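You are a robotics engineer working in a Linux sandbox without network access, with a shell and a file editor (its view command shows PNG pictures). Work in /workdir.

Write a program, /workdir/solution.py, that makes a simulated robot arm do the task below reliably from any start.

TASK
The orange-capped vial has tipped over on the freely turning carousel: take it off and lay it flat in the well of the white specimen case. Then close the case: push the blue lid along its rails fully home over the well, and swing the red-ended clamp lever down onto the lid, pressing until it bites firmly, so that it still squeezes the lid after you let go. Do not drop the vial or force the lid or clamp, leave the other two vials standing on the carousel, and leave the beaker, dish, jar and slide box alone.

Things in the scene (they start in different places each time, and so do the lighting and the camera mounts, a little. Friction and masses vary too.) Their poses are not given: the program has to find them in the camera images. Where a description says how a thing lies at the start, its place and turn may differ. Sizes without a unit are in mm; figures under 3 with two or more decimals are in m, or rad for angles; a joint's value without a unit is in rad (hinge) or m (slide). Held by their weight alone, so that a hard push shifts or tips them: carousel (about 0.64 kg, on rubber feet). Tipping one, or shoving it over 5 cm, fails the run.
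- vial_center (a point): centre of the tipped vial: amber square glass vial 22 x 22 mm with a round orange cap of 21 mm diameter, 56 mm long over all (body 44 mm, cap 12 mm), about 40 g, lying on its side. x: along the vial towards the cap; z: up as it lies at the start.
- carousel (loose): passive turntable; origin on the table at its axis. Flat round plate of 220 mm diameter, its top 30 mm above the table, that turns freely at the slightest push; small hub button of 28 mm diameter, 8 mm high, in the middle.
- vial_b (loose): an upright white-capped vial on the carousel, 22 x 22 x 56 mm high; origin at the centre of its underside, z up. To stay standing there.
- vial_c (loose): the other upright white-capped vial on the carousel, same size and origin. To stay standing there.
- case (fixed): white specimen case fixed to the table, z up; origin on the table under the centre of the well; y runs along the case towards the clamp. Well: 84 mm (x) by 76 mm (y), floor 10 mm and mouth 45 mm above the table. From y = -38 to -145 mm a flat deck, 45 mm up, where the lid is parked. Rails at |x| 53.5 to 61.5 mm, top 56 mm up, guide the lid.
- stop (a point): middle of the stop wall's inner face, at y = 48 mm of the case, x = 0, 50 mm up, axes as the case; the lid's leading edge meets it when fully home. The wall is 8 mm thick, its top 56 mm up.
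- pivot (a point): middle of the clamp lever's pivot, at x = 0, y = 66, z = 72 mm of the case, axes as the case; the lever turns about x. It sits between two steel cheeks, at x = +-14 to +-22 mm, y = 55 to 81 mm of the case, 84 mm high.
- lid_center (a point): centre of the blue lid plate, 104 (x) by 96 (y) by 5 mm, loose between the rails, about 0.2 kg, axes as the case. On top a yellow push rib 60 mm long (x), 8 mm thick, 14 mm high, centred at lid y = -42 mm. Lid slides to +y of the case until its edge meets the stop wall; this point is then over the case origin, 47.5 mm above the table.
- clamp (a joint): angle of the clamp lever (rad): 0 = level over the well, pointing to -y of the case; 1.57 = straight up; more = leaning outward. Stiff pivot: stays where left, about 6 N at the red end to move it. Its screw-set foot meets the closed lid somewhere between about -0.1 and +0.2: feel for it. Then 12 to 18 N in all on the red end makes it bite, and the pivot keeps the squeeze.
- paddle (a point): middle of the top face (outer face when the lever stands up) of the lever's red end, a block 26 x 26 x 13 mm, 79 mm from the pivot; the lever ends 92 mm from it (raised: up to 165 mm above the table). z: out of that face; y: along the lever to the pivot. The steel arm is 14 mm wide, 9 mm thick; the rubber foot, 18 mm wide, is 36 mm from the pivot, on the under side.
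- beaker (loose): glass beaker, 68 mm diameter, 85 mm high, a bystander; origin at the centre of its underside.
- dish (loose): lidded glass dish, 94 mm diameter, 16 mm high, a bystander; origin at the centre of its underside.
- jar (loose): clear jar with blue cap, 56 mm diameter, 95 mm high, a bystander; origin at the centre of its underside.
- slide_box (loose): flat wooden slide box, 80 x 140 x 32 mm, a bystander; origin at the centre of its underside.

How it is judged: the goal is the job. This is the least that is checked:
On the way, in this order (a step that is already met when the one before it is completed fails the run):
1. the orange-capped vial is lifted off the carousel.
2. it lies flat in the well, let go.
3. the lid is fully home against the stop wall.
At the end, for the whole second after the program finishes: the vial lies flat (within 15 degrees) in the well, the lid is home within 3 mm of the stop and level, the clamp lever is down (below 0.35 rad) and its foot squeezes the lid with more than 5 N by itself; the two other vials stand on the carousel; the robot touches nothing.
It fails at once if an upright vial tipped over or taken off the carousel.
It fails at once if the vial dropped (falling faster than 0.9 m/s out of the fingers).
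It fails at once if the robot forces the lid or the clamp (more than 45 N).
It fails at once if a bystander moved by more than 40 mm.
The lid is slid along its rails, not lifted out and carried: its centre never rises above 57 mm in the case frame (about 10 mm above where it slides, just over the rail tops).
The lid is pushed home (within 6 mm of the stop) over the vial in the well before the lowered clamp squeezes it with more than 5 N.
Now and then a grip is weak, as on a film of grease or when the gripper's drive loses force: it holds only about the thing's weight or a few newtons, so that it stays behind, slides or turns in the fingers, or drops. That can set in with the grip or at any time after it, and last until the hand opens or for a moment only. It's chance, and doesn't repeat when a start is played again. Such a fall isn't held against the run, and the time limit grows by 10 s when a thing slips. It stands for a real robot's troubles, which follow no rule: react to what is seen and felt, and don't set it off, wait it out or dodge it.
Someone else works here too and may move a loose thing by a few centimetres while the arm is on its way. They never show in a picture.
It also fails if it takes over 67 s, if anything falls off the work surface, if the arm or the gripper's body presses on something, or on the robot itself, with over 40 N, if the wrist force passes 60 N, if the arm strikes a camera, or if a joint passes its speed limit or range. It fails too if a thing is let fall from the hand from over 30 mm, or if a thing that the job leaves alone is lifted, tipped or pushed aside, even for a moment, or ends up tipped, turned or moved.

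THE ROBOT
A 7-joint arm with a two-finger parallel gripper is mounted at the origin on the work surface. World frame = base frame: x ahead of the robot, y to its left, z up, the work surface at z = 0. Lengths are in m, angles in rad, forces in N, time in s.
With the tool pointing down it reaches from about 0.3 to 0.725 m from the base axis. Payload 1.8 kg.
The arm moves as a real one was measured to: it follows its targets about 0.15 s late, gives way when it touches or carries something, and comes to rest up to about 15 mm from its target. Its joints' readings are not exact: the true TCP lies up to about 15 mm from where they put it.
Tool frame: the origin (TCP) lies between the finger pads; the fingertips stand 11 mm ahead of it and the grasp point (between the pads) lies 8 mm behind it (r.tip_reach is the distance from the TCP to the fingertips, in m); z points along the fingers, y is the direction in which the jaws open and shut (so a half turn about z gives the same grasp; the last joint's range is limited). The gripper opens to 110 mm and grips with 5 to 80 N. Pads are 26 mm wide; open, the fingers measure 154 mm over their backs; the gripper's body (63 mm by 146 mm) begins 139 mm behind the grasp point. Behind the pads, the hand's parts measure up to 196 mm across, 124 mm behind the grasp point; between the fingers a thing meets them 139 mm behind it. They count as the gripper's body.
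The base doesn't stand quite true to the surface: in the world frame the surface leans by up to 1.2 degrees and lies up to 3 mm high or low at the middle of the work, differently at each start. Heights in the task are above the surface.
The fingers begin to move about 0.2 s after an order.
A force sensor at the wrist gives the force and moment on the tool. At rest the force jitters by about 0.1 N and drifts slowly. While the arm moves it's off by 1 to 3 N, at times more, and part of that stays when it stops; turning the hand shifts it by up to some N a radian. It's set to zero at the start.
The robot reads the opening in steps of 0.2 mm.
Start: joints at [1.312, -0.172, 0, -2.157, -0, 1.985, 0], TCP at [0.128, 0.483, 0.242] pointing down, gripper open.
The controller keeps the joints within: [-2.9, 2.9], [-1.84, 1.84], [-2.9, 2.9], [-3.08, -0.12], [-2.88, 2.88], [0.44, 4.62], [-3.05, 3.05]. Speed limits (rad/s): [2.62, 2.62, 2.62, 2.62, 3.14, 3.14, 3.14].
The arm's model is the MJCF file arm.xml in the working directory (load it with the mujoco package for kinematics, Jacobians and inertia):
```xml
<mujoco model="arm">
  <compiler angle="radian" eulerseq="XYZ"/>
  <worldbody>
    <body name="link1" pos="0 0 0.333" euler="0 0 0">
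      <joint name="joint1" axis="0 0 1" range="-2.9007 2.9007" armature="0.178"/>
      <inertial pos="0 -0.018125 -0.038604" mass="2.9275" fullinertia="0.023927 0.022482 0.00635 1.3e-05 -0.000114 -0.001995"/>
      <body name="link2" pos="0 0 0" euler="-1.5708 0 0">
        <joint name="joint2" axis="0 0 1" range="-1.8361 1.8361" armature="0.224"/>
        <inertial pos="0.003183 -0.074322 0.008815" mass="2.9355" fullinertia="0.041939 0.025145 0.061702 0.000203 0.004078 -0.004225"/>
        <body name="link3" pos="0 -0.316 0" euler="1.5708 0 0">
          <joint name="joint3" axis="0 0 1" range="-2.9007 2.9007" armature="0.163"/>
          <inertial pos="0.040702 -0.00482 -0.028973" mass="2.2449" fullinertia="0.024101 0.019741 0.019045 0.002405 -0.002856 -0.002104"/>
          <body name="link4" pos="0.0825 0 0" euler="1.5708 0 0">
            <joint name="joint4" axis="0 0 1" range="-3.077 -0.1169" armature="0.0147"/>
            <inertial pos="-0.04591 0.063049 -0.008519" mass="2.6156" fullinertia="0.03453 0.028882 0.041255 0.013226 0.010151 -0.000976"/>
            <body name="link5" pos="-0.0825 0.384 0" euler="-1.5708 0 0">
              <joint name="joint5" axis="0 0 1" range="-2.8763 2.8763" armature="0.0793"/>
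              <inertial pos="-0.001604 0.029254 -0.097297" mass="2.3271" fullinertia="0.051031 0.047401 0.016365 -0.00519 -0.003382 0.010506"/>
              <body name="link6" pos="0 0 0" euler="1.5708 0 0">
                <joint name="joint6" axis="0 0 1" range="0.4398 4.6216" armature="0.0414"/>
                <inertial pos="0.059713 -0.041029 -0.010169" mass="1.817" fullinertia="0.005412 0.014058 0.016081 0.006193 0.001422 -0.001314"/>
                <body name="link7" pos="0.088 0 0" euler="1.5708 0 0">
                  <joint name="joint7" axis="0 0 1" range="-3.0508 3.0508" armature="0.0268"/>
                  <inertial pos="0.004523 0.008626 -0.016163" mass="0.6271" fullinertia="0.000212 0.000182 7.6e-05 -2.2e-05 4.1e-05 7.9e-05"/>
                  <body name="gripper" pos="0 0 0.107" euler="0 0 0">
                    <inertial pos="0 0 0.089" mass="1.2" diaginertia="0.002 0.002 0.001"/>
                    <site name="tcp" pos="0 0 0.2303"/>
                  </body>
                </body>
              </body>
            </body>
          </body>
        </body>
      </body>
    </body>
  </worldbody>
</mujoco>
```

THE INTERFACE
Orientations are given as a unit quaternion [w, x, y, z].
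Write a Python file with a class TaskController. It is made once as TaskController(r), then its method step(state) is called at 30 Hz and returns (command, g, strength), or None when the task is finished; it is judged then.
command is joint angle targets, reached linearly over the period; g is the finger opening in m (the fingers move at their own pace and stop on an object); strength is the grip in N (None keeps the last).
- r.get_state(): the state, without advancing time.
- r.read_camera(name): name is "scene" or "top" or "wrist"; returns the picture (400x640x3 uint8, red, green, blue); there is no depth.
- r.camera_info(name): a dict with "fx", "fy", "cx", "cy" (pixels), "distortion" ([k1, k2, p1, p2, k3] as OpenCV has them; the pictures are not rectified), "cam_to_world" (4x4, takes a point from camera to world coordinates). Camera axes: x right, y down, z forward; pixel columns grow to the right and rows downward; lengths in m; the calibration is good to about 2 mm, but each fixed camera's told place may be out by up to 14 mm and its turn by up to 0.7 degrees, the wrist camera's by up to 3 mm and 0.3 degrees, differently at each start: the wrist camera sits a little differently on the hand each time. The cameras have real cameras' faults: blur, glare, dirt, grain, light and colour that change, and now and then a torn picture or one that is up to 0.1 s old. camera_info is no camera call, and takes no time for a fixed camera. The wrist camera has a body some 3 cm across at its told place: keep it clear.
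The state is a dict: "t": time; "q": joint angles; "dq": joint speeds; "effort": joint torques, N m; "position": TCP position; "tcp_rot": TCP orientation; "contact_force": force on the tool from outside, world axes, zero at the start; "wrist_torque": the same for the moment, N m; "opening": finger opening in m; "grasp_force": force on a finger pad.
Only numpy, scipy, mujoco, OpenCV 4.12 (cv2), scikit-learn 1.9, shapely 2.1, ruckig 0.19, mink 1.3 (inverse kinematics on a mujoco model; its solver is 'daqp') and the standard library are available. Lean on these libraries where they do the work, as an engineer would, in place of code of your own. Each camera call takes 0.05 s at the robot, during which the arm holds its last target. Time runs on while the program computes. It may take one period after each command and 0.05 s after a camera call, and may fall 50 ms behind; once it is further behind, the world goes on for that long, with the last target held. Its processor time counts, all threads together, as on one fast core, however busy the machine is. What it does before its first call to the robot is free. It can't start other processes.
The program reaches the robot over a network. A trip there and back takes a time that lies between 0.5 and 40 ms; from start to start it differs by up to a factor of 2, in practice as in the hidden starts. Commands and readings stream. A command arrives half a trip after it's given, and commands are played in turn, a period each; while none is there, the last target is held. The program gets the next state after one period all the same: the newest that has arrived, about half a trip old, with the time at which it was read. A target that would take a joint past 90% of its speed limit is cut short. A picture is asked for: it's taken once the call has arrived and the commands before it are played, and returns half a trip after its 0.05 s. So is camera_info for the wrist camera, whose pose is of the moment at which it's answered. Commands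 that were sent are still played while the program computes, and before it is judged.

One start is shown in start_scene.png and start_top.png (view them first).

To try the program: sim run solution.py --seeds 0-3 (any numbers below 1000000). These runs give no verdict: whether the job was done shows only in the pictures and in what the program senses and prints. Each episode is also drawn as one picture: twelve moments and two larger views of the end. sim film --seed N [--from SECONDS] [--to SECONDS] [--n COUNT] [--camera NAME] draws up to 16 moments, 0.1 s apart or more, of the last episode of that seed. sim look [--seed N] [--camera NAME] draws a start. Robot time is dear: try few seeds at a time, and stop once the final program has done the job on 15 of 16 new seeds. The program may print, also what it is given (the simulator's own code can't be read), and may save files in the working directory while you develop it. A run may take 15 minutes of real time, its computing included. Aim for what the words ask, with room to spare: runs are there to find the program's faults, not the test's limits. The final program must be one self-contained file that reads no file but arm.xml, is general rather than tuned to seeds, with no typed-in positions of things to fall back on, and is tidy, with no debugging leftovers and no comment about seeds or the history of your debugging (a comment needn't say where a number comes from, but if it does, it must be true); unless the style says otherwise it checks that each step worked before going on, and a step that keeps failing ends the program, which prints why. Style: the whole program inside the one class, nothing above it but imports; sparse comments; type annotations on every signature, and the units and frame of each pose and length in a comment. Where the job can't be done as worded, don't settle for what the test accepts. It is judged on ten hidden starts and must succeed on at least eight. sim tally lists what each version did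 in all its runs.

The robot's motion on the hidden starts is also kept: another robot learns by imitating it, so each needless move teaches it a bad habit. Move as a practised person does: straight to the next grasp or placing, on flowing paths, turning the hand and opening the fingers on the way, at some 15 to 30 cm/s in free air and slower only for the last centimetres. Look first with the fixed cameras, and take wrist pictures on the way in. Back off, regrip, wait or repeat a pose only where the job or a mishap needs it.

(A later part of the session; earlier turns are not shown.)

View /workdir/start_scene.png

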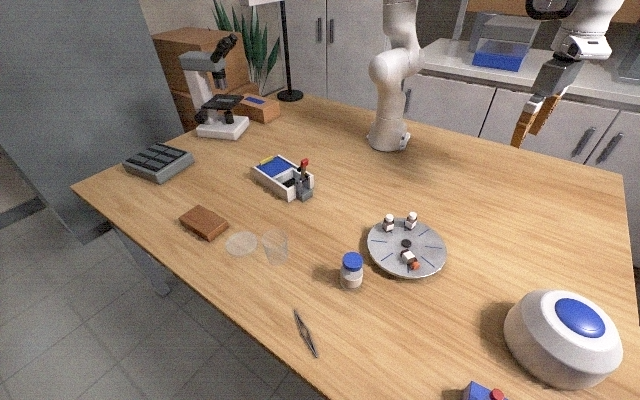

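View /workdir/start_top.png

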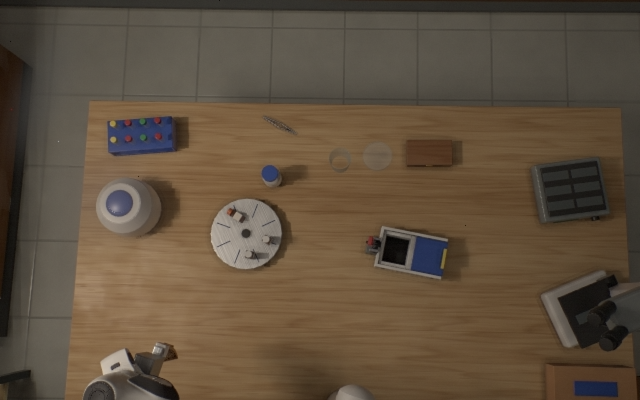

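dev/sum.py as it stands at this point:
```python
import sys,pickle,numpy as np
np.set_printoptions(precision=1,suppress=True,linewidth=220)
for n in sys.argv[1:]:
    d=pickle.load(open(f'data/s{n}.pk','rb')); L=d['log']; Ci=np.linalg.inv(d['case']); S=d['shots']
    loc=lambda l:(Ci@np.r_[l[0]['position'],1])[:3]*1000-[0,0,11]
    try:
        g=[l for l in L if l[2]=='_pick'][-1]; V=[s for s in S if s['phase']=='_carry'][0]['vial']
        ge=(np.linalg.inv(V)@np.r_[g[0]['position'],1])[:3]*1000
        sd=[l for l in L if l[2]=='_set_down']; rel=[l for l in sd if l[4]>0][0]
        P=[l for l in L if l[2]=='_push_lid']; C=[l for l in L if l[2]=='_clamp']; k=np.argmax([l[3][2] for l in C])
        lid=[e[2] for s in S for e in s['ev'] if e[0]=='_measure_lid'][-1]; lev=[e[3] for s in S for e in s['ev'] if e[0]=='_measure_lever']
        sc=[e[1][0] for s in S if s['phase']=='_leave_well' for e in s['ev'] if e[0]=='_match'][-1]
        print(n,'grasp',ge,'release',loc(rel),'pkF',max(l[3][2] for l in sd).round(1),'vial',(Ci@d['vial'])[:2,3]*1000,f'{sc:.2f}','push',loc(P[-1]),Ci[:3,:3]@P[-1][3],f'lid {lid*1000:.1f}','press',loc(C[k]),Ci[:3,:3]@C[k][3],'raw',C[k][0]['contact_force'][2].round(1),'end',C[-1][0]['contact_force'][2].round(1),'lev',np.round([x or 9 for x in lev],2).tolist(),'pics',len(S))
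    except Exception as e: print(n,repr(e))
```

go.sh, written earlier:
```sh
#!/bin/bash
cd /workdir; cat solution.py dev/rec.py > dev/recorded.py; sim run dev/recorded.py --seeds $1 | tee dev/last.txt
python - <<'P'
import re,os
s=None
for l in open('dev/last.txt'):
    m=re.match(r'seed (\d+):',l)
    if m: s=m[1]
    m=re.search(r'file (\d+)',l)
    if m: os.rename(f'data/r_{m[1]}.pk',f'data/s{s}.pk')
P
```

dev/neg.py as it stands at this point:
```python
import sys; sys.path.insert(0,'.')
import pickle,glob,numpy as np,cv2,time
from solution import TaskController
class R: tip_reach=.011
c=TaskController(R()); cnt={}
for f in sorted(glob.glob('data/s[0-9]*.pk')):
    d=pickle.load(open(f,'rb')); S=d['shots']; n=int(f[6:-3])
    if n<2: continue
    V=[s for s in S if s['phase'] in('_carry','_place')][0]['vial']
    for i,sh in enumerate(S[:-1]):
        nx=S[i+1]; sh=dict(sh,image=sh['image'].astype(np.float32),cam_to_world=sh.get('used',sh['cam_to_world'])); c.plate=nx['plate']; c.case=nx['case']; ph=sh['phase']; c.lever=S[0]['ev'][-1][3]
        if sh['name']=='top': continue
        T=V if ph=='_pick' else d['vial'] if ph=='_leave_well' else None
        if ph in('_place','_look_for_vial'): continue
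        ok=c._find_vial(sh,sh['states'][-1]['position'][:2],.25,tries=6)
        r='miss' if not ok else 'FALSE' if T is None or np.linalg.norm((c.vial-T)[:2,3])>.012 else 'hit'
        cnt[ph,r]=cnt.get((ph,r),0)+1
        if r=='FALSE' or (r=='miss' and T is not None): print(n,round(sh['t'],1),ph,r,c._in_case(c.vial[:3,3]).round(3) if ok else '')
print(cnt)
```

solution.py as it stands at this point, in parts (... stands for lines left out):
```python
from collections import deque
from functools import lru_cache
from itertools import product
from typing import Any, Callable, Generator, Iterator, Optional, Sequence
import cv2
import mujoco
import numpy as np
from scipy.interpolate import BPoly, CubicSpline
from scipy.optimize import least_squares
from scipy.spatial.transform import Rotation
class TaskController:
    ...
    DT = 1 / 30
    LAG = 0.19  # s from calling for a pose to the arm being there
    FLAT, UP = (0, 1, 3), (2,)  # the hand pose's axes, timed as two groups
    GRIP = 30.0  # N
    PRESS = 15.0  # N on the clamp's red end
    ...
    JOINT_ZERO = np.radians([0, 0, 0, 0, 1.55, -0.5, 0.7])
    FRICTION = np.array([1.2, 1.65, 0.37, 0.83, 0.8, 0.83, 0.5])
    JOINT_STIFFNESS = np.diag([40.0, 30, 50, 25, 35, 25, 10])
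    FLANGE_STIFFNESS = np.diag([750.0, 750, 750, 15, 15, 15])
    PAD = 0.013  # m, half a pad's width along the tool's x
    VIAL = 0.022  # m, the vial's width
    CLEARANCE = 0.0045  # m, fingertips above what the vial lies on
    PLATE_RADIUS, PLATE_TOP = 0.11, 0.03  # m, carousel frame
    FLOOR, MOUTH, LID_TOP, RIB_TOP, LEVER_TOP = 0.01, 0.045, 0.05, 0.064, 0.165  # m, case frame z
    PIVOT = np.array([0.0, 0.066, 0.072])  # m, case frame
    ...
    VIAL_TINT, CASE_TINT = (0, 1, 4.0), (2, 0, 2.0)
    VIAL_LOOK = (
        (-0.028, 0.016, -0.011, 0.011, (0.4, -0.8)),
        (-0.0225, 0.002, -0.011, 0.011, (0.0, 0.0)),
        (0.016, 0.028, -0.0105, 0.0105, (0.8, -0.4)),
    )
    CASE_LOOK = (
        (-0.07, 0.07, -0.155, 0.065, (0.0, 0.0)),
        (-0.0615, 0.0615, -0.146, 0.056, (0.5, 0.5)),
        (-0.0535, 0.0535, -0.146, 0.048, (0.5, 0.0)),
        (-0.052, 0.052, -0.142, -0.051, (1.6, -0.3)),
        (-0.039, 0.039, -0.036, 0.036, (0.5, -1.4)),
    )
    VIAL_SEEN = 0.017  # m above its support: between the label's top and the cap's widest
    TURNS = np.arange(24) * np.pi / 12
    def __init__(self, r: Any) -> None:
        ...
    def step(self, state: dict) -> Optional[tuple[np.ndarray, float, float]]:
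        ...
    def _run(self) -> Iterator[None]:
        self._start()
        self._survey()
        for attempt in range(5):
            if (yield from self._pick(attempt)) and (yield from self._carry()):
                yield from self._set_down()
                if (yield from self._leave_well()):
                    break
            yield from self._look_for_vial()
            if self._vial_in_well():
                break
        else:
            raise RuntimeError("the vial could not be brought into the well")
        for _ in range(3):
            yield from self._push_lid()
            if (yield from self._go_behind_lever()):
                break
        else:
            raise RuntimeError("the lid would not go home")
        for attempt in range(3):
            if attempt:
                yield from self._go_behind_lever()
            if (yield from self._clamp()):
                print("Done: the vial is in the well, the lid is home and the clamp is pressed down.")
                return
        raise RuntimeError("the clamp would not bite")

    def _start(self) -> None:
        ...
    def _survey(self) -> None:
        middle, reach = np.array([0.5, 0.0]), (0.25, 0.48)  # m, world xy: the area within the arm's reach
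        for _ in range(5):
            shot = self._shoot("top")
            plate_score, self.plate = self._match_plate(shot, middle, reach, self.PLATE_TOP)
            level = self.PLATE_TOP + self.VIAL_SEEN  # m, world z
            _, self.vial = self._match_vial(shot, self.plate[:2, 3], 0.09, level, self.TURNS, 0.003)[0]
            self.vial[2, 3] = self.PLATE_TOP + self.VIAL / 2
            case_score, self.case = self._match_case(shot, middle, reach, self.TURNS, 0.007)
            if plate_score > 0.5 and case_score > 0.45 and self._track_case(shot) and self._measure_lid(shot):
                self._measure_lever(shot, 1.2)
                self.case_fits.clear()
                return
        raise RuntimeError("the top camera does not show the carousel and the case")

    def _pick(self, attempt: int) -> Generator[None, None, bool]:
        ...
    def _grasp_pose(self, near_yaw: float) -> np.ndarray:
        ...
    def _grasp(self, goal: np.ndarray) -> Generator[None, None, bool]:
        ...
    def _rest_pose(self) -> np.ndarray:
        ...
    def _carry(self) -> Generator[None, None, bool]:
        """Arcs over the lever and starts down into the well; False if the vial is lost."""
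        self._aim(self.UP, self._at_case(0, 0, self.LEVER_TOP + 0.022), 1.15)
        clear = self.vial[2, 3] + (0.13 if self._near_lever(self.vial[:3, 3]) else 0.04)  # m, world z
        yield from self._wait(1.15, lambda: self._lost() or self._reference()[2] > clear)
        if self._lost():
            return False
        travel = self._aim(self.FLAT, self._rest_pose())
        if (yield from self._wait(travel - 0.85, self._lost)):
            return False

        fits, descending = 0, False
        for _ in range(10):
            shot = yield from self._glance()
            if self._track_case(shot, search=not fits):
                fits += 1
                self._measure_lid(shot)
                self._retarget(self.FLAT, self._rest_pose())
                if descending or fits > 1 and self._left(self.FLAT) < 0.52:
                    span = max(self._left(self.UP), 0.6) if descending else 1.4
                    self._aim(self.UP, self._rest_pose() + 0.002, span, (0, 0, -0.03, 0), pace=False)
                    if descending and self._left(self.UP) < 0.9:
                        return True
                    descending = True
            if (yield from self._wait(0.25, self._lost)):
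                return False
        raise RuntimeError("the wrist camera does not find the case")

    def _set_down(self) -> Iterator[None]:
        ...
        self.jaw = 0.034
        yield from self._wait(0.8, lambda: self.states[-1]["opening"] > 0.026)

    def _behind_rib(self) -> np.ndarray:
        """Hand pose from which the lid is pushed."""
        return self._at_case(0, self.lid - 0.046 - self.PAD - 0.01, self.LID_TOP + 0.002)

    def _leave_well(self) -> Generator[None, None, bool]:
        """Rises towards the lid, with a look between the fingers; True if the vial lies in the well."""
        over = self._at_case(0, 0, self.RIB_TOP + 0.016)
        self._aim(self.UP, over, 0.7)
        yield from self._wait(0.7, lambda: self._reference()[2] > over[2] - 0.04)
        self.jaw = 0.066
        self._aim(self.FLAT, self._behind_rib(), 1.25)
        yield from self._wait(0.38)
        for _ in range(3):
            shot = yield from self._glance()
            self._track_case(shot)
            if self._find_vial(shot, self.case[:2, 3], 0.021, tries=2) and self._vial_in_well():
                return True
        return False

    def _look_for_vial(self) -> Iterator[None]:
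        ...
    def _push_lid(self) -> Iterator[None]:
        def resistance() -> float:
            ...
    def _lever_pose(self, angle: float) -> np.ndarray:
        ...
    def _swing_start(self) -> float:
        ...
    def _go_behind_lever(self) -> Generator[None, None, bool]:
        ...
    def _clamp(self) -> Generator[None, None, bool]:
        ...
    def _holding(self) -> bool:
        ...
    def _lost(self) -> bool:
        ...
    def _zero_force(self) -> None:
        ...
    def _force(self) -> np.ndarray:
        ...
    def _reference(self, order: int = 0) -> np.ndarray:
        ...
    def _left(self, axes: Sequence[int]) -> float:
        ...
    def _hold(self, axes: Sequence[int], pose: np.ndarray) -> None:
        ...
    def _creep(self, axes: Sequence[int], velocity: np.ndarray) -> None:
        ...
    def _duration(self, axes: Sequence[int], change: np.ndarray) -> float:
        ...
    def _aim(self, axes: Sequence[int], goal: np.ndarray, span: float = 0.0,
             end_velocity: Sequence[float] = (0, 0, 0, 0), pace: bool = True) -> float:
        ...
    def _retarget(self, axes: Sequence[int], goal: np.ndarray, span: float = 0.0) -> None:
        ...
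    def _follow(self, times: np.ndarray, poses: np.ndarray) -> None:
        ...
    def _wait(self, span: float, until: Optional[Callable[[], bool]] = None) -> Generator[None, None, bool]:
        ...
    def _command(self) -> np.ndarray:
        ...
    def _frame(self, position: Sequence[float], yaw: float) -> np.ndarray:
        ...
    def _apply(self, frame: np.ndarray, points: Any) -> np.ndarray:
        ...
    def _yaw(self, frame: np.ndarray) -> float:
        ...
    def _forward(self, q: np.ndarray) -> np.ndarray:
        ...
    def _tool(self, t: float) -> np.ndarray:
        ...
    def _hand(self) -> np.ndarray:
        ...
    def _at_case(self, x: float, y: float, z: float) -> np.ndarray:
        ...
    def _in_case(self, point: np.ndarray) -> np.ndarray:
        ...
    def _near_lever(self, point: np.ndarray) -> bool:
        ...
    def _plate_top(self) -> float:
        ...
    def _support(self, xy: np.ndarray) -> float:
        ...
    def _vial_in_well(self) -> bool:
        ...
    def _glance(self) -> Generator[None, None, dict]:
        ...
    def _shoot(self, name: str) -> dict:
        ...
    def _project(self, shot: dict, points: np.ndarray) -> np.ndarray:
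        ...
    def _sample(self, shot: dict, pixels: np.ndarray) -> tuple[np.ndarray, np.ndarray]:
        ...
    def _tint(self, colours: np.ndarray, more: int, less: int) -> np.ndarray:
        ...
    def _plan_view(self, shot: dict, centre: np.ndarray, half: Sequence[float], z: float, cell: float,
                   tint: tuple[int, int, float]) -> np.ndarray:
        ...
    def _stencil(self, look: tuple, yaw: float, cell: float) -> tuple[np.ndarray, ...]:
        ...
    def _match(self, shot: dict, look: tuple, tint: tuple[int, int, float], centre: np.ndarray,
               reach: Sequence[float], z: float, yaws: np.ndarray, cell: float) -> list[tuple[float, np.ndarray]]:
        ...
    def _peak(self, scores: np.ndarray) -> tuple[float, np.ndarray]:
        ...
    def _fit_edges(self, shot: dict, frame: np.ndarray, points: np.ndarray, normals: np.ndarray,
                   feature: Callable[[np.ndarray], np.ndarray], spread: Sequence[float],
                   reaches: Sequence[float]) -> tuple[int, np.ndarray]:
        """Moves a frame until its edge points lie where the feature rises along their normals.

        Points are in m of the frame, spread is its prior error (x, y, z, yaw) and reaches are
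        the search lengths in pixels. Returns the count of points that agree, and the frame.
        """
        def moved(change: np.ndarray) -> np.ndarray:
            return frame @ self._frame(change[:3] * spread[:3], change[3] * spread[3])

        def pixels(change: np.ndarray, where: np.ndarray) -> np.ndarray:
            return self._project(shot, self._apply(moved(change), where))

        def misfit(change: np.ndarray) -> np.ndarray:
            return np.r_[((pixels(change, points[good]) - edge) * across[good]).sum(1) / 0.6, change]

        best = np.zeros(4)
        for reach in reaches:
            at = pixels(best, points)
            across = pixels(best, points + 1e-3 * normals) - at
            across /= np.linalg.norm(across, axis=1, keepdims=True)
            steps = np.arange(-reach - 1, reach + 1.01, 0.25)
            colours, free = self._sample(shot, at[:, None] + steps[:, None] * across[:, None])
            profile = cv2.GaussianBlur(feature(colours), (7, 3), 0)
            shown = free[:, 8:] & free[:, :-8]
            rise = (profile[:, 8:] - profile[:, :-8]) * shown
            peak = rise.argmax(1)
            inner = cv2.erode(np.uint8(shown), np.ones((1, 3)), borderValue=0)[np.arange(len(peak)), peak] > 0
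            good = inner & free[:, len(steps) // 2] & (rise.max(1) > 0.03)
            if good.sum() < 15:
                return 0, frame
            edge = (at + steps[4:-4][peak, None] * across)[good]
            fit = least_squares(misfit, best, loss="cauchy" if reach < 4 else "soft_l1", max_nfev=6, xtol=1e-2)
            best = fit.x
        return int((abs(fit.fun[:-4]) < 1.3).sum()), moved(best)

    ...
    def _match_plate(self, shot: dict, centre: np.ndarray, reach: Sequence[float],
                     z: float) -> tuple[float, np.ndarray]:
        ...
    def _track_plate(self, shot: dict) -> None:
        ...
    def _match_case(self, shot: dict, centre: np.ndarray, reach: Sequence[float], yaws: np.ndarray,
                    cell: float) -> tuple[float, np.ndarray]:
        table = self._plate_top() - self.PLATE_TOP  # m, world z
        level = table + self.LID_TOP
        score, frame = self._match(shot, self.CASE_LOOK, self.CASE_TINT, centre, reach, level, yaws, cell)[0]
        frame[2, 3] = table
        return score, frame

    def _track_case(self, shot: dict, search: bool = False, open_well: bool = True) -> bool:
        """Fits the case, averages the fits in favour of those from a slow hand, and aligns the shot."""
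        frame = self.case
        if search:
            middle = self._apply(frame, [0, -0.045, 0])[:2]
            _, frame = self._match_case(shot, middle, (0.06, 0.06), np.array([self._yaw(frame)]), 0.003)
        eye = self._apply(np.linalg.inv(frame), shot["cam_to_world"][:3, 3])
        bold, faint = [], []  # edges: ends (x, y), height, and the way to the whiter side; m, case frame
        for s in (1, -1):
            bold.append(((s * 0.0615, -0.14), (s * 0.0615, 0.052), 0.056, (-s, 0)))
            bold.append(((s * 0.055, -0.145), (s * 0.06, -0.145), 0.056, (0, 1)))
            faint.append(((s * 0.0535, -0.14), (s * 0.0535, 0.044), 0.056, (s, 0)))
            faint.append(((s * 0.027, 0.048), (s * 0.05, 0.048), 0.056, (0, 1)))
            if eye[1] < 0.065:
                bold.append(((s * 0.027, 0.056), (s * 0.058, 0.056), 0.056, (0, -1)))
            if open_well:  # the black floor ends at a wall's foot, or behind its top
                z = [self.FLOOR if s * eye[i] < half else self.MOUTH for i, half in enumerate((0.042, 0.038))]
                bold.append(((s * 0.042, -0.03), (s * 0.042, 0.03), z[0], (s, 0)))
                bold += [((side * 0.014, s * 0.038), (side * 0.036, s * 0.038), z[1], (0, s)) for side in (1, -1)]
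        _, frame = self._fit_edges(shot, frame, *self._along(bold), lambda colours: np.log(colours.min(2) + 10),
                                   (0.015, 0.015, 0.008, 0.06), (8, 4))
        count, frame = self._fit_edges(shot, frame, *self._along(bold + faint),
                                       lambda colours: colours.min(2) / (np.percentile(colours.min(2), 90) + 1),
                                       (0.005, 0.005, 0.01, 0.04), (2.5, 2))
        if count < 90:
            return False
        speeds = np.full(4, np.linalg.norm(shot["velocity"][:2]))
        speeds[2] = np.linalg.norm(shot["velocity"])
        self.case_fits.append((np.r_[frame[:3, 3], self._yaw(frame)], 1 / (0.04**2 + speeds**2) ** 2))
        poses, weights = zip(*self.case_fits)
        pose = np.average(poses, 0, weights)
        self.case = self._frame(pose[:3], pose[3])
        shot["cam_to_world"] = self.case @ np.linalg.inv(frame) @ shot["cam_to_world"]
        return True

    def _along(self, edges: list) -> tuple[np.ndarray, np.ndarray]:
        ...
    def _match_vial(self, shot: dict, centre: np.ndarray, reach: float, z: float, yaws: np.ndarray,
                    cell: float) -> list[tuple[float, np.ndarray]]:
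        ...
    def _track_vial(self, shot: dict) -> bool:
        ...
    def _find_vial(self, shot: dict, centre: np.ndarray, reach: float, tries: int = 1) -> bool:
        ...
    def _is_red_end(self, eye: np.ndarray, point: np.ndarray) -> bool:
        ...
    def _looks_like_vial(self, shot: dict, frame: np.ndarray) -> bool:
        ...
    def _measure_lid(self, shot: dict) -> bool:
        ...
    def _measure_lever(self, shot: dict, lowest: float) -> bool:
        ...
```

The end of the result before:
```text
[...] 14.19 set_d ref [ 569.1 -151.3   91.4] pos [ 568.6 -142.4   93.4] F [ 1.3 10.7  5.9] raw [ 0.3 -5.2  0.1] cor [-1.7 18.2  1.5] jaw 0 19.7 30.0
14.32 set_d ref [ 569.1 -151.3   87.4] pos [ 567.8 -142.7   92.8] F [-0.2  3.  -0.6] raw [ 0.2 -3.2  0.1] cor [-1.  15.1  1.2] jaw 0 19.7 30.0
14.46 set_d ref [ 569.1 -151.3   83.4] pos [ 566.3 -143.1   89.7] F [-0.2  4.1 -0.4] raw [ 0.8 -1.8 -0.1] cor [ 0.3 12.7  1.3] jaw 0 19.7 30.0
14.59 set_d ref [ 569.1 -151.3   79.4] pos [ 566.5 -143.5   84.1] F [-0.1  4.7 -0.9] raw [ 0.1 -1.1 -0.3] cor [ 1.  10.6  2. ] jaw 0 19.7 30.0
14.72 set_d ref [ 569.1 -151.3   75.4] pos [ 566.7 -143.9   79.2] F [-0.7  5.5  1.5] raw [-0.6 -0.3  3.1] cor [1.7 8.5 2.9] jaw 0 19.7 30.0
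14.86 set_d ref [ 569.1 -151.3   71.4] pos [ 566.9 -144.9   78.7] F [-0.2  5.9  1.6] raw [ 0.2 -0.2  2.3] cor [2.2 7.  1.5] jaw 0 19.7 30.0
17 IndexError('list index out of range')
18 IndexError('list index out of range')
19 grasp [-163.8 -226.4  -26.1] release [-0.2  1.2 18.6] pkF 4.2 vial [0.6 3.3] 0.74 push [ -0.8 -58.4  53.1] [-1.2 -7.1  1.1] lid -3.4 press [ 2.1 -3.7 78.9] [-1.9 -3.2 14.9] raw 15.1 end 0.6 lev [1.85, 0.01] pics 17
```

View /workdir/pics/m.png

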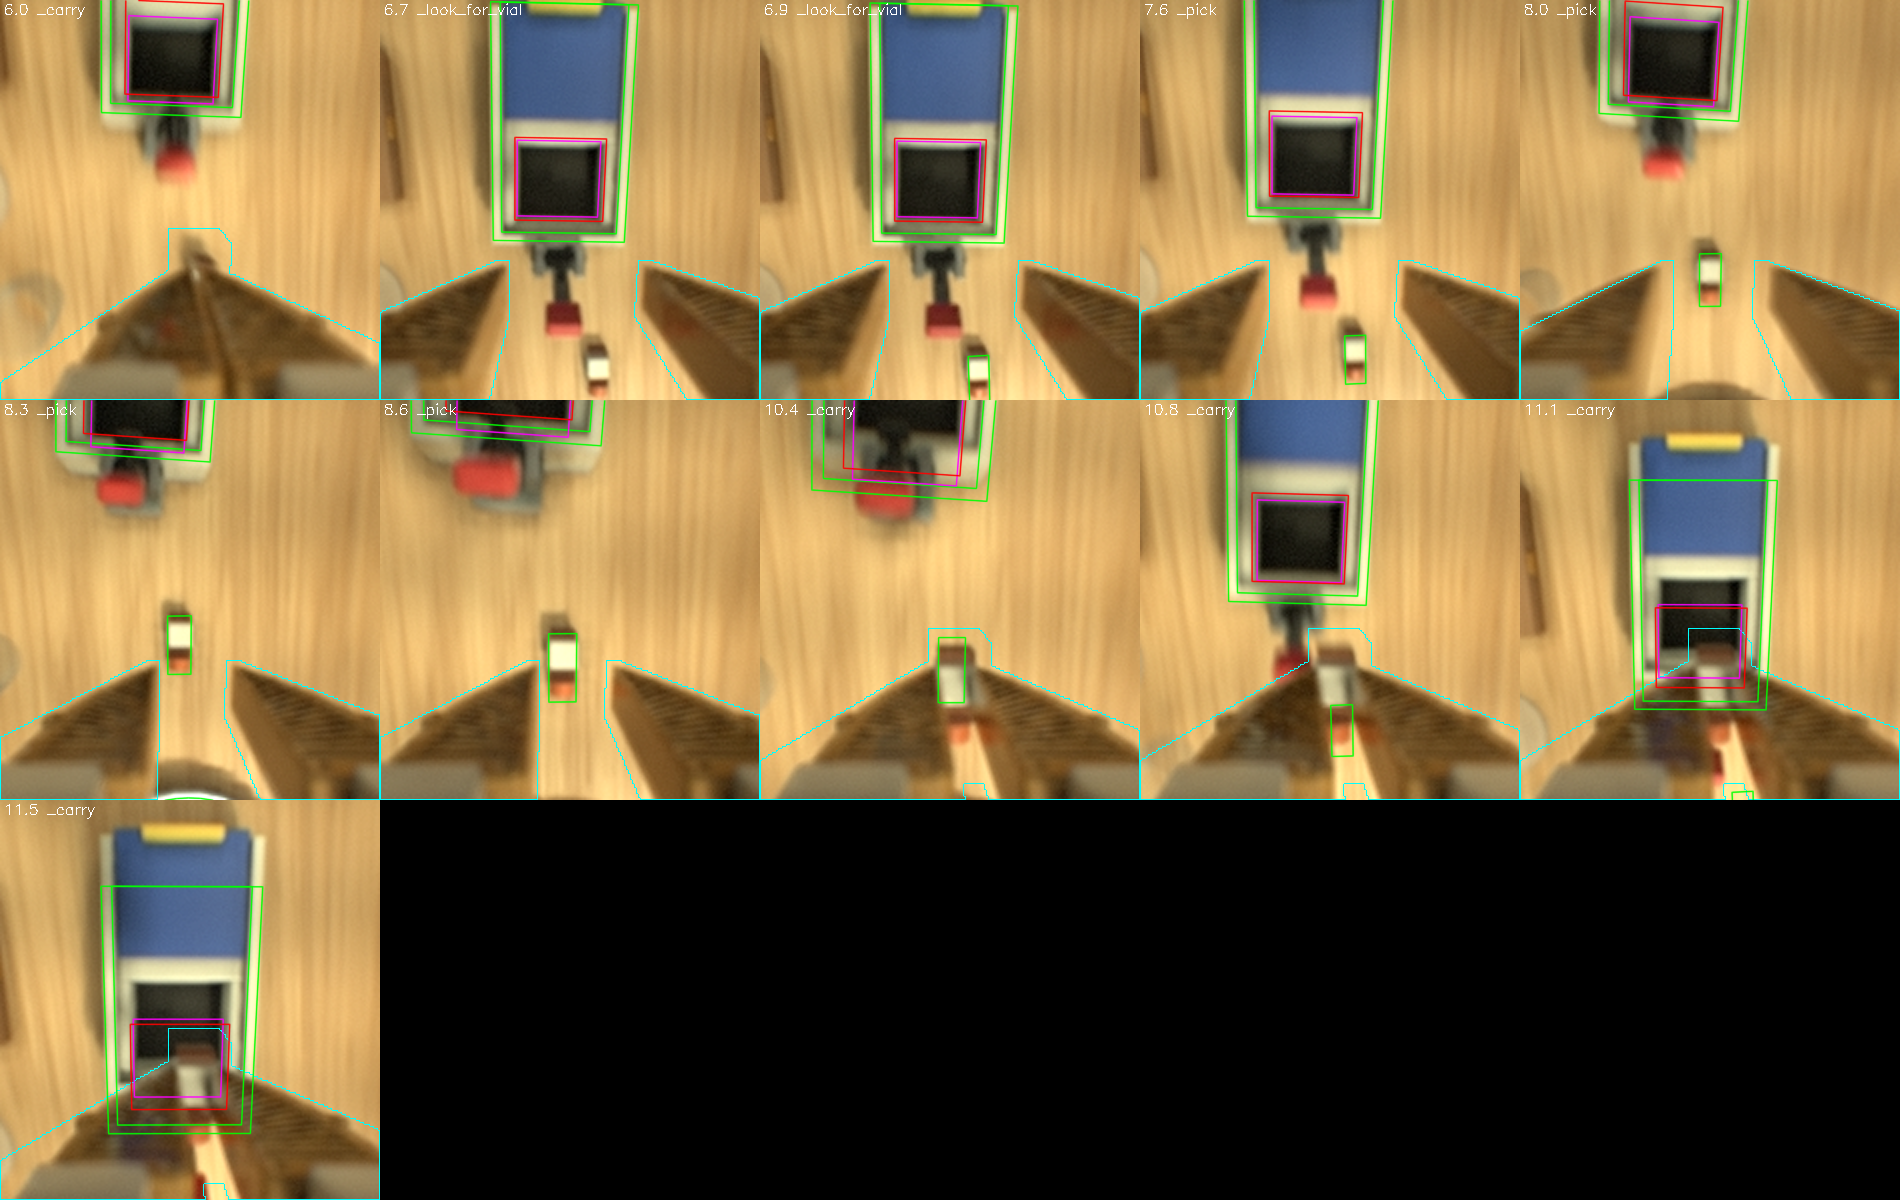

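```bash
cd /workdir && cat > dev/cross.py <<'E'
import sys; sys.path.insert(0,'.')
import pickle,glob,numpy as np,cv2,time
src=open('solution.py').read().replace("return int((abs(fit.fun[:-4]) < 1.3).sum()), moved(best)","ag=abs(fit.fun[:-4]) < 1.3; self.cross=(int((ag&(normals[good,1]!=0)).sum()),int(((normals[:,1]!=0)&free[:, len(steps) // 2]).sum())); return int(ag.sum()), moved(best)")
exec(src)
class R: tip_reach=.011
for f in sorted(glob.glob('data/s[0-9]*.pk')):
    d=pickle.load(open(f,'rb')); S=d['shots']; n=int(f[6:-3])
    if n<4: continue
    T=d['case'].copy()
    if n==17: T[1,3]=-.173
    for i,sh in enumerate(S[:-1] if n!=17 else S):
        ph=sh['phase']
        if ph not in('_carry','_leave_well','_go_behind_lever') and sh['name']!='top': continue
        row=f"{n} {sh['t']:.1f} {ph[:6]:6} v{np.linalg.norm(sh['velocity'])*1e3:4.0f} "
        for mode in ('as','search','off+','off-'):
            c=TaskController(R()); c.plate=sh['plate']; c.case=sh['case'].copy(); c.cross=None
            if sh['name']=='top': c.case=S[1]['case'].copy(); c.plate=S[1]['plate']
            c.plate[2,3]=c.case[2,3]+.03
            s=dict(sh,image=sh['image'].astype(np.float32),cam_to_world=sh['cam_to_world'].copy())
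            if mode.startswith('off'): c.case[:3,3]+=c.case[:3,1]*(.028 if mode=='off+' else -.028)
            if mode=='search' and ph=='_go_behind_lever': continue
            sc=''
            if mode=='search':
                sc='%.2f'%c._match_case(s,c._apply(c.case,[0,-.045,0])[:2],(.06,.06),np.array([c._yaw(c.case)]),.003)[0]
            ok=c._track_case(s,search=mode=='search',open_well=ph!='_go_behind_lever')
            e=(np.linalg.inv(T)@c.case)[1,3]*1e3
            row+=f"| {mode}{sc} {'ok' if ok else '--'} {e:5.1f} {c.cross} "
        print(row)
E
python dev/cross.py
```

```text
10 0.1        v   0 | as ok   4.4 (74, 74) | search0.77 ok   4.4 (74, 74) | off+ ok   4.4 (74, 74) | off- ok   4.4 (74, 74) 
10 7.7 _carry v 313 | as ok  -2.5 (29, 52) | search0.71 ok  -1.2 (18, 52) | off+ ok   8.3 (21, 74) | off- ok  -7.3 (35, 52) 
10 8.0 _carry v 197 | as ok   0.2 (21, 54) | search0.76 ok   0.2 (21, 54) | off+ ok  27.6 (3, 51) | off- ok -25.9 (7, 55) 
10 8.4 _carry v  88 | as ok   0.2 (18, 22) | search0.70 ok   0.3 (17, 22) | off+ ok  25.1 (0, 12) | off- ok -25.8 (4, 44) 
10 8.7 _carry v 154 | as ok   0.0 (19, 20) | search0.66 ok   0.0 (19, 20) | off+ ok  33.0 (0, 12) | off- ok -32.2 (3, 34) 
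10 11.0 _leave v  88 | as ok  -0.9 (32, 59) | search0.70 ok  -0.9 (32, 59) | off+ ok  29.9 (10, 62) | off- ok -18.4 (11, 53) 
10 15.1 _go_be v 127 | as ok   0.1 (26, 42) | off+ ok  28.1 (3, 42) | off- ok -28.4 (4, 20) 
11 0.1        v   0 | as ok  -8.2 (52, 52) | search0.78 ok  -8.2 (52, 52) | off+ ok  -7.8 (74, 74) | off- ok -32.8 (6, 52) 
11 8.6 _carry v 215 | as ok  -2.5 (34, 51) | search0.79 ok  -1.7 (25, 67) | off+ ok  35.8 (2, 44) | off- ok -24.7 (5, 52) 
11 9.0 _carry v 140 | as ok  -0.6 (32, 47) | search0.69 ok  -0.3 (31, 47) | off+ ok  17.4 (8, 41) | off- ok -30.6 (3, 55) 
11 9.3 _carry v  30 | as ok   0.0 (18, 21) | search0.64 ok   0.0 (17, 21) | off+ ok  22.6 (0, 12) | off- ok -26.6 (10, 41) 
11 9.7 _carry v 156 | as ok  -0.0 (18, 20) | search0.63 ok  -0.0 (18, 20) | off+ ok  17.1 (0, 13) | off- ok -32.6 (3, 39) 
11 12.0 _leave v  77 | as ok   0.1 (37, 58) | search0.66 ok   0.1 (33, 58) | off+ ok  33.2 (5, 61) | off- ok -17.0 (10, 53) 
11 15.8 _go_be v 138 | as ok  -0.7 (28, 42) | off+ ok  27.4 (4, 42) | off- ok -27.8 (4, 20) 
12 0.1        v   0 | as ok  13.9 (51, 52) | search0.78 ok  13.9 (51, 52) | off+ ok  14.2 (71, 74) | off- ok  14.0 (48, 52) 
12 8.0 _carry v 330 | as ok  -1.7 (28, 52) | search0.61 ok  -1.5 (32, 52) | off+ ok  47.6 (5, 52) | off- ok   1.5 (17, 52) 
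12 8.3 _carry v 288 | as ok   2.6 (16, 55) | search0.73 ok   3.0 (19, 55) | off+ ok  17.5 (9, 52) | off- ok -28.2 (5, 74) 
12 8.7 _carry v 102 | as ok  -0.1 (16, 24) | search0.70 ok  -0.1 (16, 24) | off+ ok  32.0 (0, 12) | off- ok -18.6 (5, 42) 
12 9.0 _carry v 152 | as ok   0.1 (16, 20) | search0.68 ok   0.1 (16, 20) | off+ ok  27.4 (0, 12) | off- ok -29.0 (4, 36) 
12 11.2 _leave v  78 | as ok  -2.0 (18, 59) | search0.69 ok  -2.2 (18, 59) | off+ ok  31.0 (10, 61) | off- ok -18.6 (5, 54) 
12 15.3 _go_be v 116 | as ok  -1.1 (27, 42) | off+ ok  15.8 (5, 42) | off- ok -29.3 (4, 42) 
13 0.1        v   0 | as ok  14.2 (52, 52) | search0.76 ok  14.2 (52, 52) | off+ ok  51.2 (27, 74) | off- ok -12.7 (15, 52) 
13 5.4 _carry v 352 | as ok  -0.3 (11, 50) | search0.81 ok  -0.5 (25, 50) | off+ ok  34.4 (5, 52) | off- ok -22.3 (3, 48) 
13 5.8 _carry v 235 | as ok   1.4 (14, 55) | search0.79 ok   1.4 (19, 55) | off+ ok  43.7 (6, 47) | off- ok -19.0 (20, 74) 
13 6.2 _carry v  82 | as ok   0.2 (17, 24) | search0.70 ok   0.2 (17, 24) | off+ ok  40.8 (3, 12) | off- ok -25.1 (7, 46) 
13 11.6 _go_be v 132 | as ok  -1.1 (29, 42) | off+ ok  30.0 (3, 42) | off- ok -28.0 (4, 20) 
14 0.1        v   0 | as ok  12.0 (52, 52) | search0.77 ok  12.0 (52, 52) | off+ ok  45.8 (10, 52) | off- ok -11.7 (5, 52) 
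14 6.0 _carry v 151 | as ok   0.4 (27, 36) | search0.76 ok   0.4 (27, 36) | off+ --  28.7 (7, 39) | off- ok -30.3 (2, 47) 
14 6.4 _carry v  98 | as ok  -0.5 (26, 42) | search0.67 ok  -0.5 (26, 42) | off+ ok  19.8 (4, 32) | off- ok -21.4 (7, 42) 
14 11.3 _carry v  96 | as --  -0.3 (4, 8) | search0.31 --  -0.3 (5, 7) | off+ --  27.7 (2, 4) | off- -- -28.3 (0, 4) 
14 11.6 _carry v 236 | as ok  -1.6 (4, 4) | search0.39 ok  -1.6 (4, 4) | off+ --  27.7 (2, 4) | off- ok -32.6 (0, 11) 
14 12.0 _carry v 152 | as ok   0.3 (18, 20) | search0.63 ok   0.2 (19, 20) | off+ ok  33.7 (0, 11) | off- ok -28.0 (1, 33) 
14 12.3 _carry v  50 | as ok   0.1 (19, 20) | search0.66 ok   0.1 (19, 20) | off+ ok  40.7 (0, 12) | off- ok -24.8 (6, 39) 
14 12.7 _carry v 154 | as ok   0.1 (16, 20) | search0.63 ok   0.1 (16, 20) | off+ ok  29.4 (0, 12) | off- ok -37.3 (2, 43) 
14 14.9 _leave v 120 | as ok  -2.3 (27, 61) | search0.66 ok  -2.4 (25, 61) | off+ ok  31.4 (12, 63) | off- ok -32.1 (4, 49) 
14 18.9 _go_be v 142 | as ok  -0.3 (26, 42) | off+ ok  32.2 (9, 42) | off- ok -28.2 (4, 20) 
15 0.1        v   0 | as ok   7.0 (74, 74) | search0.75 ok   7.0 (74, 74) | off+ ok   7.0 (73, 74) | off- ok  -6.9 (30, 74) 
15 9.2 _carry v 318 | as ok   5.3 (14, 52) | search0.70 ok   4.7 (28, 52) | off+ ok  15.2 (29, 52) | off- ok   3.6 (31, 52) 
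15 9.6 _carry v 257 | as ok   3.2 (30, 55) | search0.73 ok   3.1 (29, 55) | off+ ok  42.3 (7, 53) | off- ok  -3.3 (11, 55) 
15 9.9 _carry v  76 | as ok   0.3 (20, 29) | search0.72 ok   0.3 (20, 29) | off+ ok  45.0 (4, 12) | off- ok -16.8 (12, 45) 
15 10.3 _carry v 156 | as ok  -0.0 (20, 20) | search0.67 ok   0.0 (20, 20) | off+ ok  41.7 (4, 12) | off- ok -35.5 (3, 45) 
15 12.4 _leave v 145 | as ok  -0.4 (42, 61) | search0.65 ok  -0.4 (43, 61) | off+ ok  32.0 (13, 65) | off- ok -17.9 (7, 55) 
15 16.4 _go_be v 127 | as ok   1.1 (22, 42) | off+ ok  40.7 (4, 42) | off- ok -30.5 (4, 20) 
16 0.1        v   0 | as ok -16.8 (49, 52) | search0.71 ok -16.8 (49, 52) | off+ ok  22.7 (11, 52) | off- ok -44.3 (6, 52) 
16 10.1 _carry v 270 | as ok   0.4 (26, 74) | search0.66 ok   0.7 (17, 74) | off+ ok  36.1 (4, 63) | off- ok  -2.3 (46, 52) 
16 10.5 _carry v 142 | as ok  -0.8 (28, 47) | search0.71 ok  -0.8 (29, 47) | off+ ok  26.7 (2, 39) | off- ok -20.5 (9, 55) 
16 10.8 _carry v  53 | as ok   0.2 (18, 24) | search0.67 ok   0.3 (18, 24) | off+ ok  38.5 (0, 12) | off- ok -32.9 (7, 52) 
16 11.2 _carry v 158 | as ok   0.0 (18, 20) | search0.63 ok   0.0 (18, 20) | off+ ok  36.2 (1, 12) | off- ok -29.4 (3, 40) 
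16 13.3 _leave v 152 | as ok  -1.1 (22, 61) | search0.62 ok  -1.3 (22, 61) | off+ ok  31.3 (12, 64) | off- ok -18.2 (9, 53) 
16 17.4 _go_be v 118 | as ok  -0.7 (26, 42) | off+ ok  39.8 (4, 42) | off- ok -32.0 (4, 42) 
17 0.1        v   0 | as ok  14.2 (51, 52) | search0.77 ok  14.3 (51, 52) | off+ ok  14.2 (51, 52) | off- ok -10.3 (4, 52) 
17 6.0 _carry v 349 | as ok  -0.1 (14, 48) | search0.76 ok  -5.5 (15, 48) | off+ ok  30.8 (11, 52) | off- ok -27.9 (4, 48) 
17 10.4 _carry v 326 | as ok  -2.7 (17, 48) | search0.46 ok  21.7 (3, 48) | off+ ok  21.7 (3, 48) | off- ok -38.8 (5, 48) 
17 10.8 _carry v 317 | as ok   2.5 (31, 74) | search0.76 ok   2.4 (34, 74) | off+ ok  47.0 (4, 55) | off- ok   2.4 (33, 74) 
17 11.1 _carry v 116 | as ok  26.0 (2, 20) | search0.76 ok  -0.6 (22, 40) | off+ ok  57.2 (2, 12) | off- ok  -1.5 (14, 40) 
17 11.5 _carry v 154 | as ok  33.8 (3, 20) | search0.74 ok  -0.9 (18, 29) | off+ ok  53.7 (0, 12) | off- ok  -0.9 (19, 29) 
18 0.1        v   0 | as ok   8.8 (64, 74) | search0.78 ok   8.9 (64, 74) | off+ ok  38.3 (17, 74) | off- ok -10.2 (17, 74) 
18 4.8 _carry v 305 | as ok   0.3 (18, 50) | search0.67 ok   0.2 (22, 50) | off+ ok  33.1 (9, 50) | off- ok -18.1 (4, 50) 
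18 5.1 _carry v 313 | as ok   1.6 (31, 70) | search0.78 ok   1.6 (31, 70) | off+ ok  25.7 (3, 71) | off- ok -22.8 (10, 74) 
18 5.5 _carry v 130 | as ok   0.2 (29, 32) | search0.64 ok   0.2 (29, 32) | off+ ok  25.5 (0, 20) | off- ok -22.7 (8, 47) 
18 10.9 _go_be v 151 | as ok  -0.5 (29, 42) | off+ ok  28.5 (1, 42) | off- ok -30.0 (4, 20) 
19 0.1        v   0 | as ok  21.0 (52, 52) | search0.81 ok  21.0 (52, 52) | off+ ok  21.0 (52, 52) | off- ok  -3.1 (8, 52) 
19 5.7 _carry v 356 | as ok   1.1 (34, 52) | search0.69 ok   1.0 (29, 52) | off+ ok  49.4 (7, 52) | off- ok   3.9 (32, 52) 
19 11.0 _carry v 169 | as ok   2.1 (21, 50) | search0.75 ok   2.3 (22, 50) | off+ ok  35.7 (12, 69) | off- ok -21.4 (3, 52) 
19 11.3 _carry v 153 | as ok   1.3 (32, 47) | search0.71 ok   1.3 (32, 47) | off+ ok  37.0 (1, 47) | off- ok -20.2 (8, 51) 
19 11.7 _carry v  46 | as ok  -0.0 (19, 26) | search0.67 ok  -0.0 (19, 26) | off+ ok  28.8 (0, 20) | off- ok -23.0 (11, 46) 
19 12.1 _carry v 160 | as ok   0.0 (20, 20) | search0.64 ok   0.0 (20, 20) | off+ ok  22.8 (0, 12) | off- ok -28.7 (3, 39) 
19 13.9 _leave v 147 | as ok  -0.7 (45, 61) | search0.64 ok  -0.8 (51, 61) | off+ ok  27.7 (9, 64) | off- ok -17.4 (9, 53) 
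19 18.0 _go_be v 121 | as ok   0.0 (38, 42) | off+ ok  35.5 (2, 42) | off- ok -28.7 (4, 20) 
Traceback (most recent call last):
  File "/workdir/dev/cross.py", line 14, in <module>
    row=f"{n} {sh['t']:.1f} {ph[:6]:6} v{np.linalg.norm(sh['velocity'])*1e3:4.0f} "
                                                        ~~^^^^^^^^^^^^
KeyError: 'velocity'
```

```bash
cd /workdir && python - <<'E'
s=open('solution.py').read()
def rep(a,b):
    global s
    assert s.count(a)==1,a
    s=s.replace(a,b)
rep("def _track_case(self, shot: dict, search: bool = False, open_well: bool = True)","def _track_case(self, shot: dict, open_well: bool = True)")
rep("""        if search:
            middle = self._apply(frame, [0, -0.045, 0])[:2]
            _, frame = self._match_case(shot, middle, (0.06, 0.06), np.array([self._yaw(frame)]), 0.003)
""","""        if open_well:  # the edges alone would also fit a case that is shifted along its rails
            middle = self._apply(frame, [0, -0.045, 0])[:2]
            score, frame = self._match_case(shot, middle, (0.06, 0.06), np.array([self._yaw(frame)]), 0.003)
            if score < 0.5:
                return False
""")
rep("self._track_case(shot, search=not fits)","self._track_case(shot)")
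open('solution.py','w').write(s)
E
cat dev/off1.py | head -30; python dev/off1.py | tail -20; dev/go.sh 17 dev/drop2.py; python dev/sum.py 17
```

View /workdir/pics/film_43_18.png

```text
import sys; sys.path.insert(0,'.')
import pickle,glob,time,numpy as np,cv2
from solution import TaskController
np.set_printoptions(precision=3,suppress=True,linewidth=200)
class R:
    tip_reach=.011
    def read_camera(s,n): s.n+=1; return s.img
    def get_state(s): return s.st
    def camera_info(s,n): return s.ci[n]
for f in sorted(glob.glob('data/start_*.pk')):
    d=pickle.load(open(f,'rb')); r=R(); r.n=0; c=TaskController(r); r.ci={n:d[n+'_i'] for n in('top','wrist')}; r.st=d['st']; r.img=d['top'][0]; c.states.append(r.st); c._start()
    o=[]
    for n in ('_match_case','_fit_edges'):
        def w(*a,_f=getattr(c,n)): v=_f(*a); o.append(round(v[0],2)); return v
        setattr(c,n,w)
    t=time.time(); c._survey(); print(r.n,o,round(time.time()-t,2),c.case[:3,3],round(np.degrees(c._yaw(c.case)),1),round(c.lid,4),c.lever,c.vial[:2,3],round(np.degrees(c._yaw(c.vial))))
1 [0.78, 0.79, 163, 311] 0.13 [ 0.583 -0.134 -0.006] 15.4 -0.1008 1.9700000000000006 [0.551 0.376] 71
1 [0.79, 0.79, 161, 342] 0.12 [ 0.454 -0.169  0.01 ] -17.4 -0.0916 1.7800000000000005 [0.561 0.159] 61
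1 [0.85, 0.85, 186, 348] 0.12 [ 0.434 -0.128  0.003] -14.3 -0.0963 1.6200000000000003 [0.405 0.207] 67
1 [0.82, 0.82, 181, 331] 0.12 [ 0.522 -0.167 -0.003] -15.0 -0.1046 1.7500000000000007 [0.64  0.123] -143
1 [0.68, 0.69, 189, 361] 0.12 [0.523 0.003 0.008] -8.1 -0.103 1.8000000000000005 [0.563 0.21 ] 179
1 [0.78, 0.78, 192, 330] 0.12 [ 0.565 -0.23   0.011] 2.7 -0.1029 1.9200000000000006 [0.52  0.297] 129
1 [0.81, 0.81, 162, 341] 0.12 [ 0.426 -0.216  0.006] -3.9 -0.0983 1.8800000000000006 [0.401 0.178] -27
1 [0.79, 0.82, 192, 339] 0.12 [ 0.552 -0.151  0.005] 9.5 -0.1044 1.4600000000000002 [0.487 0.195] 145
1 [0.76, 0.75, 163, 338] 0.12 [ 0.495 -0.177  0.004] -9.3 -0.0928 1.47 [0.535 0.082] -15
1 [0.73, 0.78, 178, 348] 0.12 [ 0.468 -0.27   0.011] 9.2 -0.0907 1.9400000000000008 [0.379 0.291] 58
1 [0.73, 0.74, 145, 347] 0.12 [ 0.636 -0.078  0.   ] -12.6 -0.1102 1.7200000000000004 [0.479 0.32 ] -118
1 [0.73, 0.74, 125, 346] 0.12 [ 0.602 -0.077  0.01 ] -11.5 -0.1077 1.5100000000000002 [0.543 0.251] -151
1 [0.68, 0.68, 180, 342] 0.12 [ 0.493 -0.07   0.013] -8.6 -0.0907 1.8300000000000007 [0.492 0.355] -58
1 [0.79, 0.79, 195, 328] 0.12 [ 0.546 -0.114  0.001] -16.1 -0.0912 1.6800000000000004 [0.634 0.17 ] -120
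1 [0.77, 0.77, 200, 348] 0.12 [ 0.448 -0.07   0.008] 12.8 -0.1 1.8600000000000005 [0.457 0.12 ] -98
1 [0.75, 0.75, 194, 350] 0.12 [ 0.514 -0.002  0.007] -15.8 -0.1097 1.8400000000000005 [0.483 0.295] -126
seed 17: ran (24.53 s, 0.61 s of it while the program computed)
  peaks : {'wrist_N': 14.65, 'joint_speed': 0.48}
    drop at 5.7
    Done: the vial is in the well, the lid is home and the clamp is pressed down.
    pick 4.2, carry 6.1 FALSE, look_for_vial 8.1, pick 10.1, carry 12.4, set_down 13.4, leave_well 14.1, push_lid 16.5, go_behind_lever 18.4, clamp 22.5 file 1799223079898784154
1 run
17 grasp [-213.4   46.7  -25.4] release [-0.8 -2.8 20.4] pkF 6.9 vial [-1.6  2.9] 0.71 push [ -0.2 -57.   53.1] [-0.3 -6.7  0.3] lid -3.2 press [ 1.4 -2.9 83.3] [-1.2 -1.4 14.5] raw 14.7 end 1.6 lev [1.91, 0.03] pics 22
```

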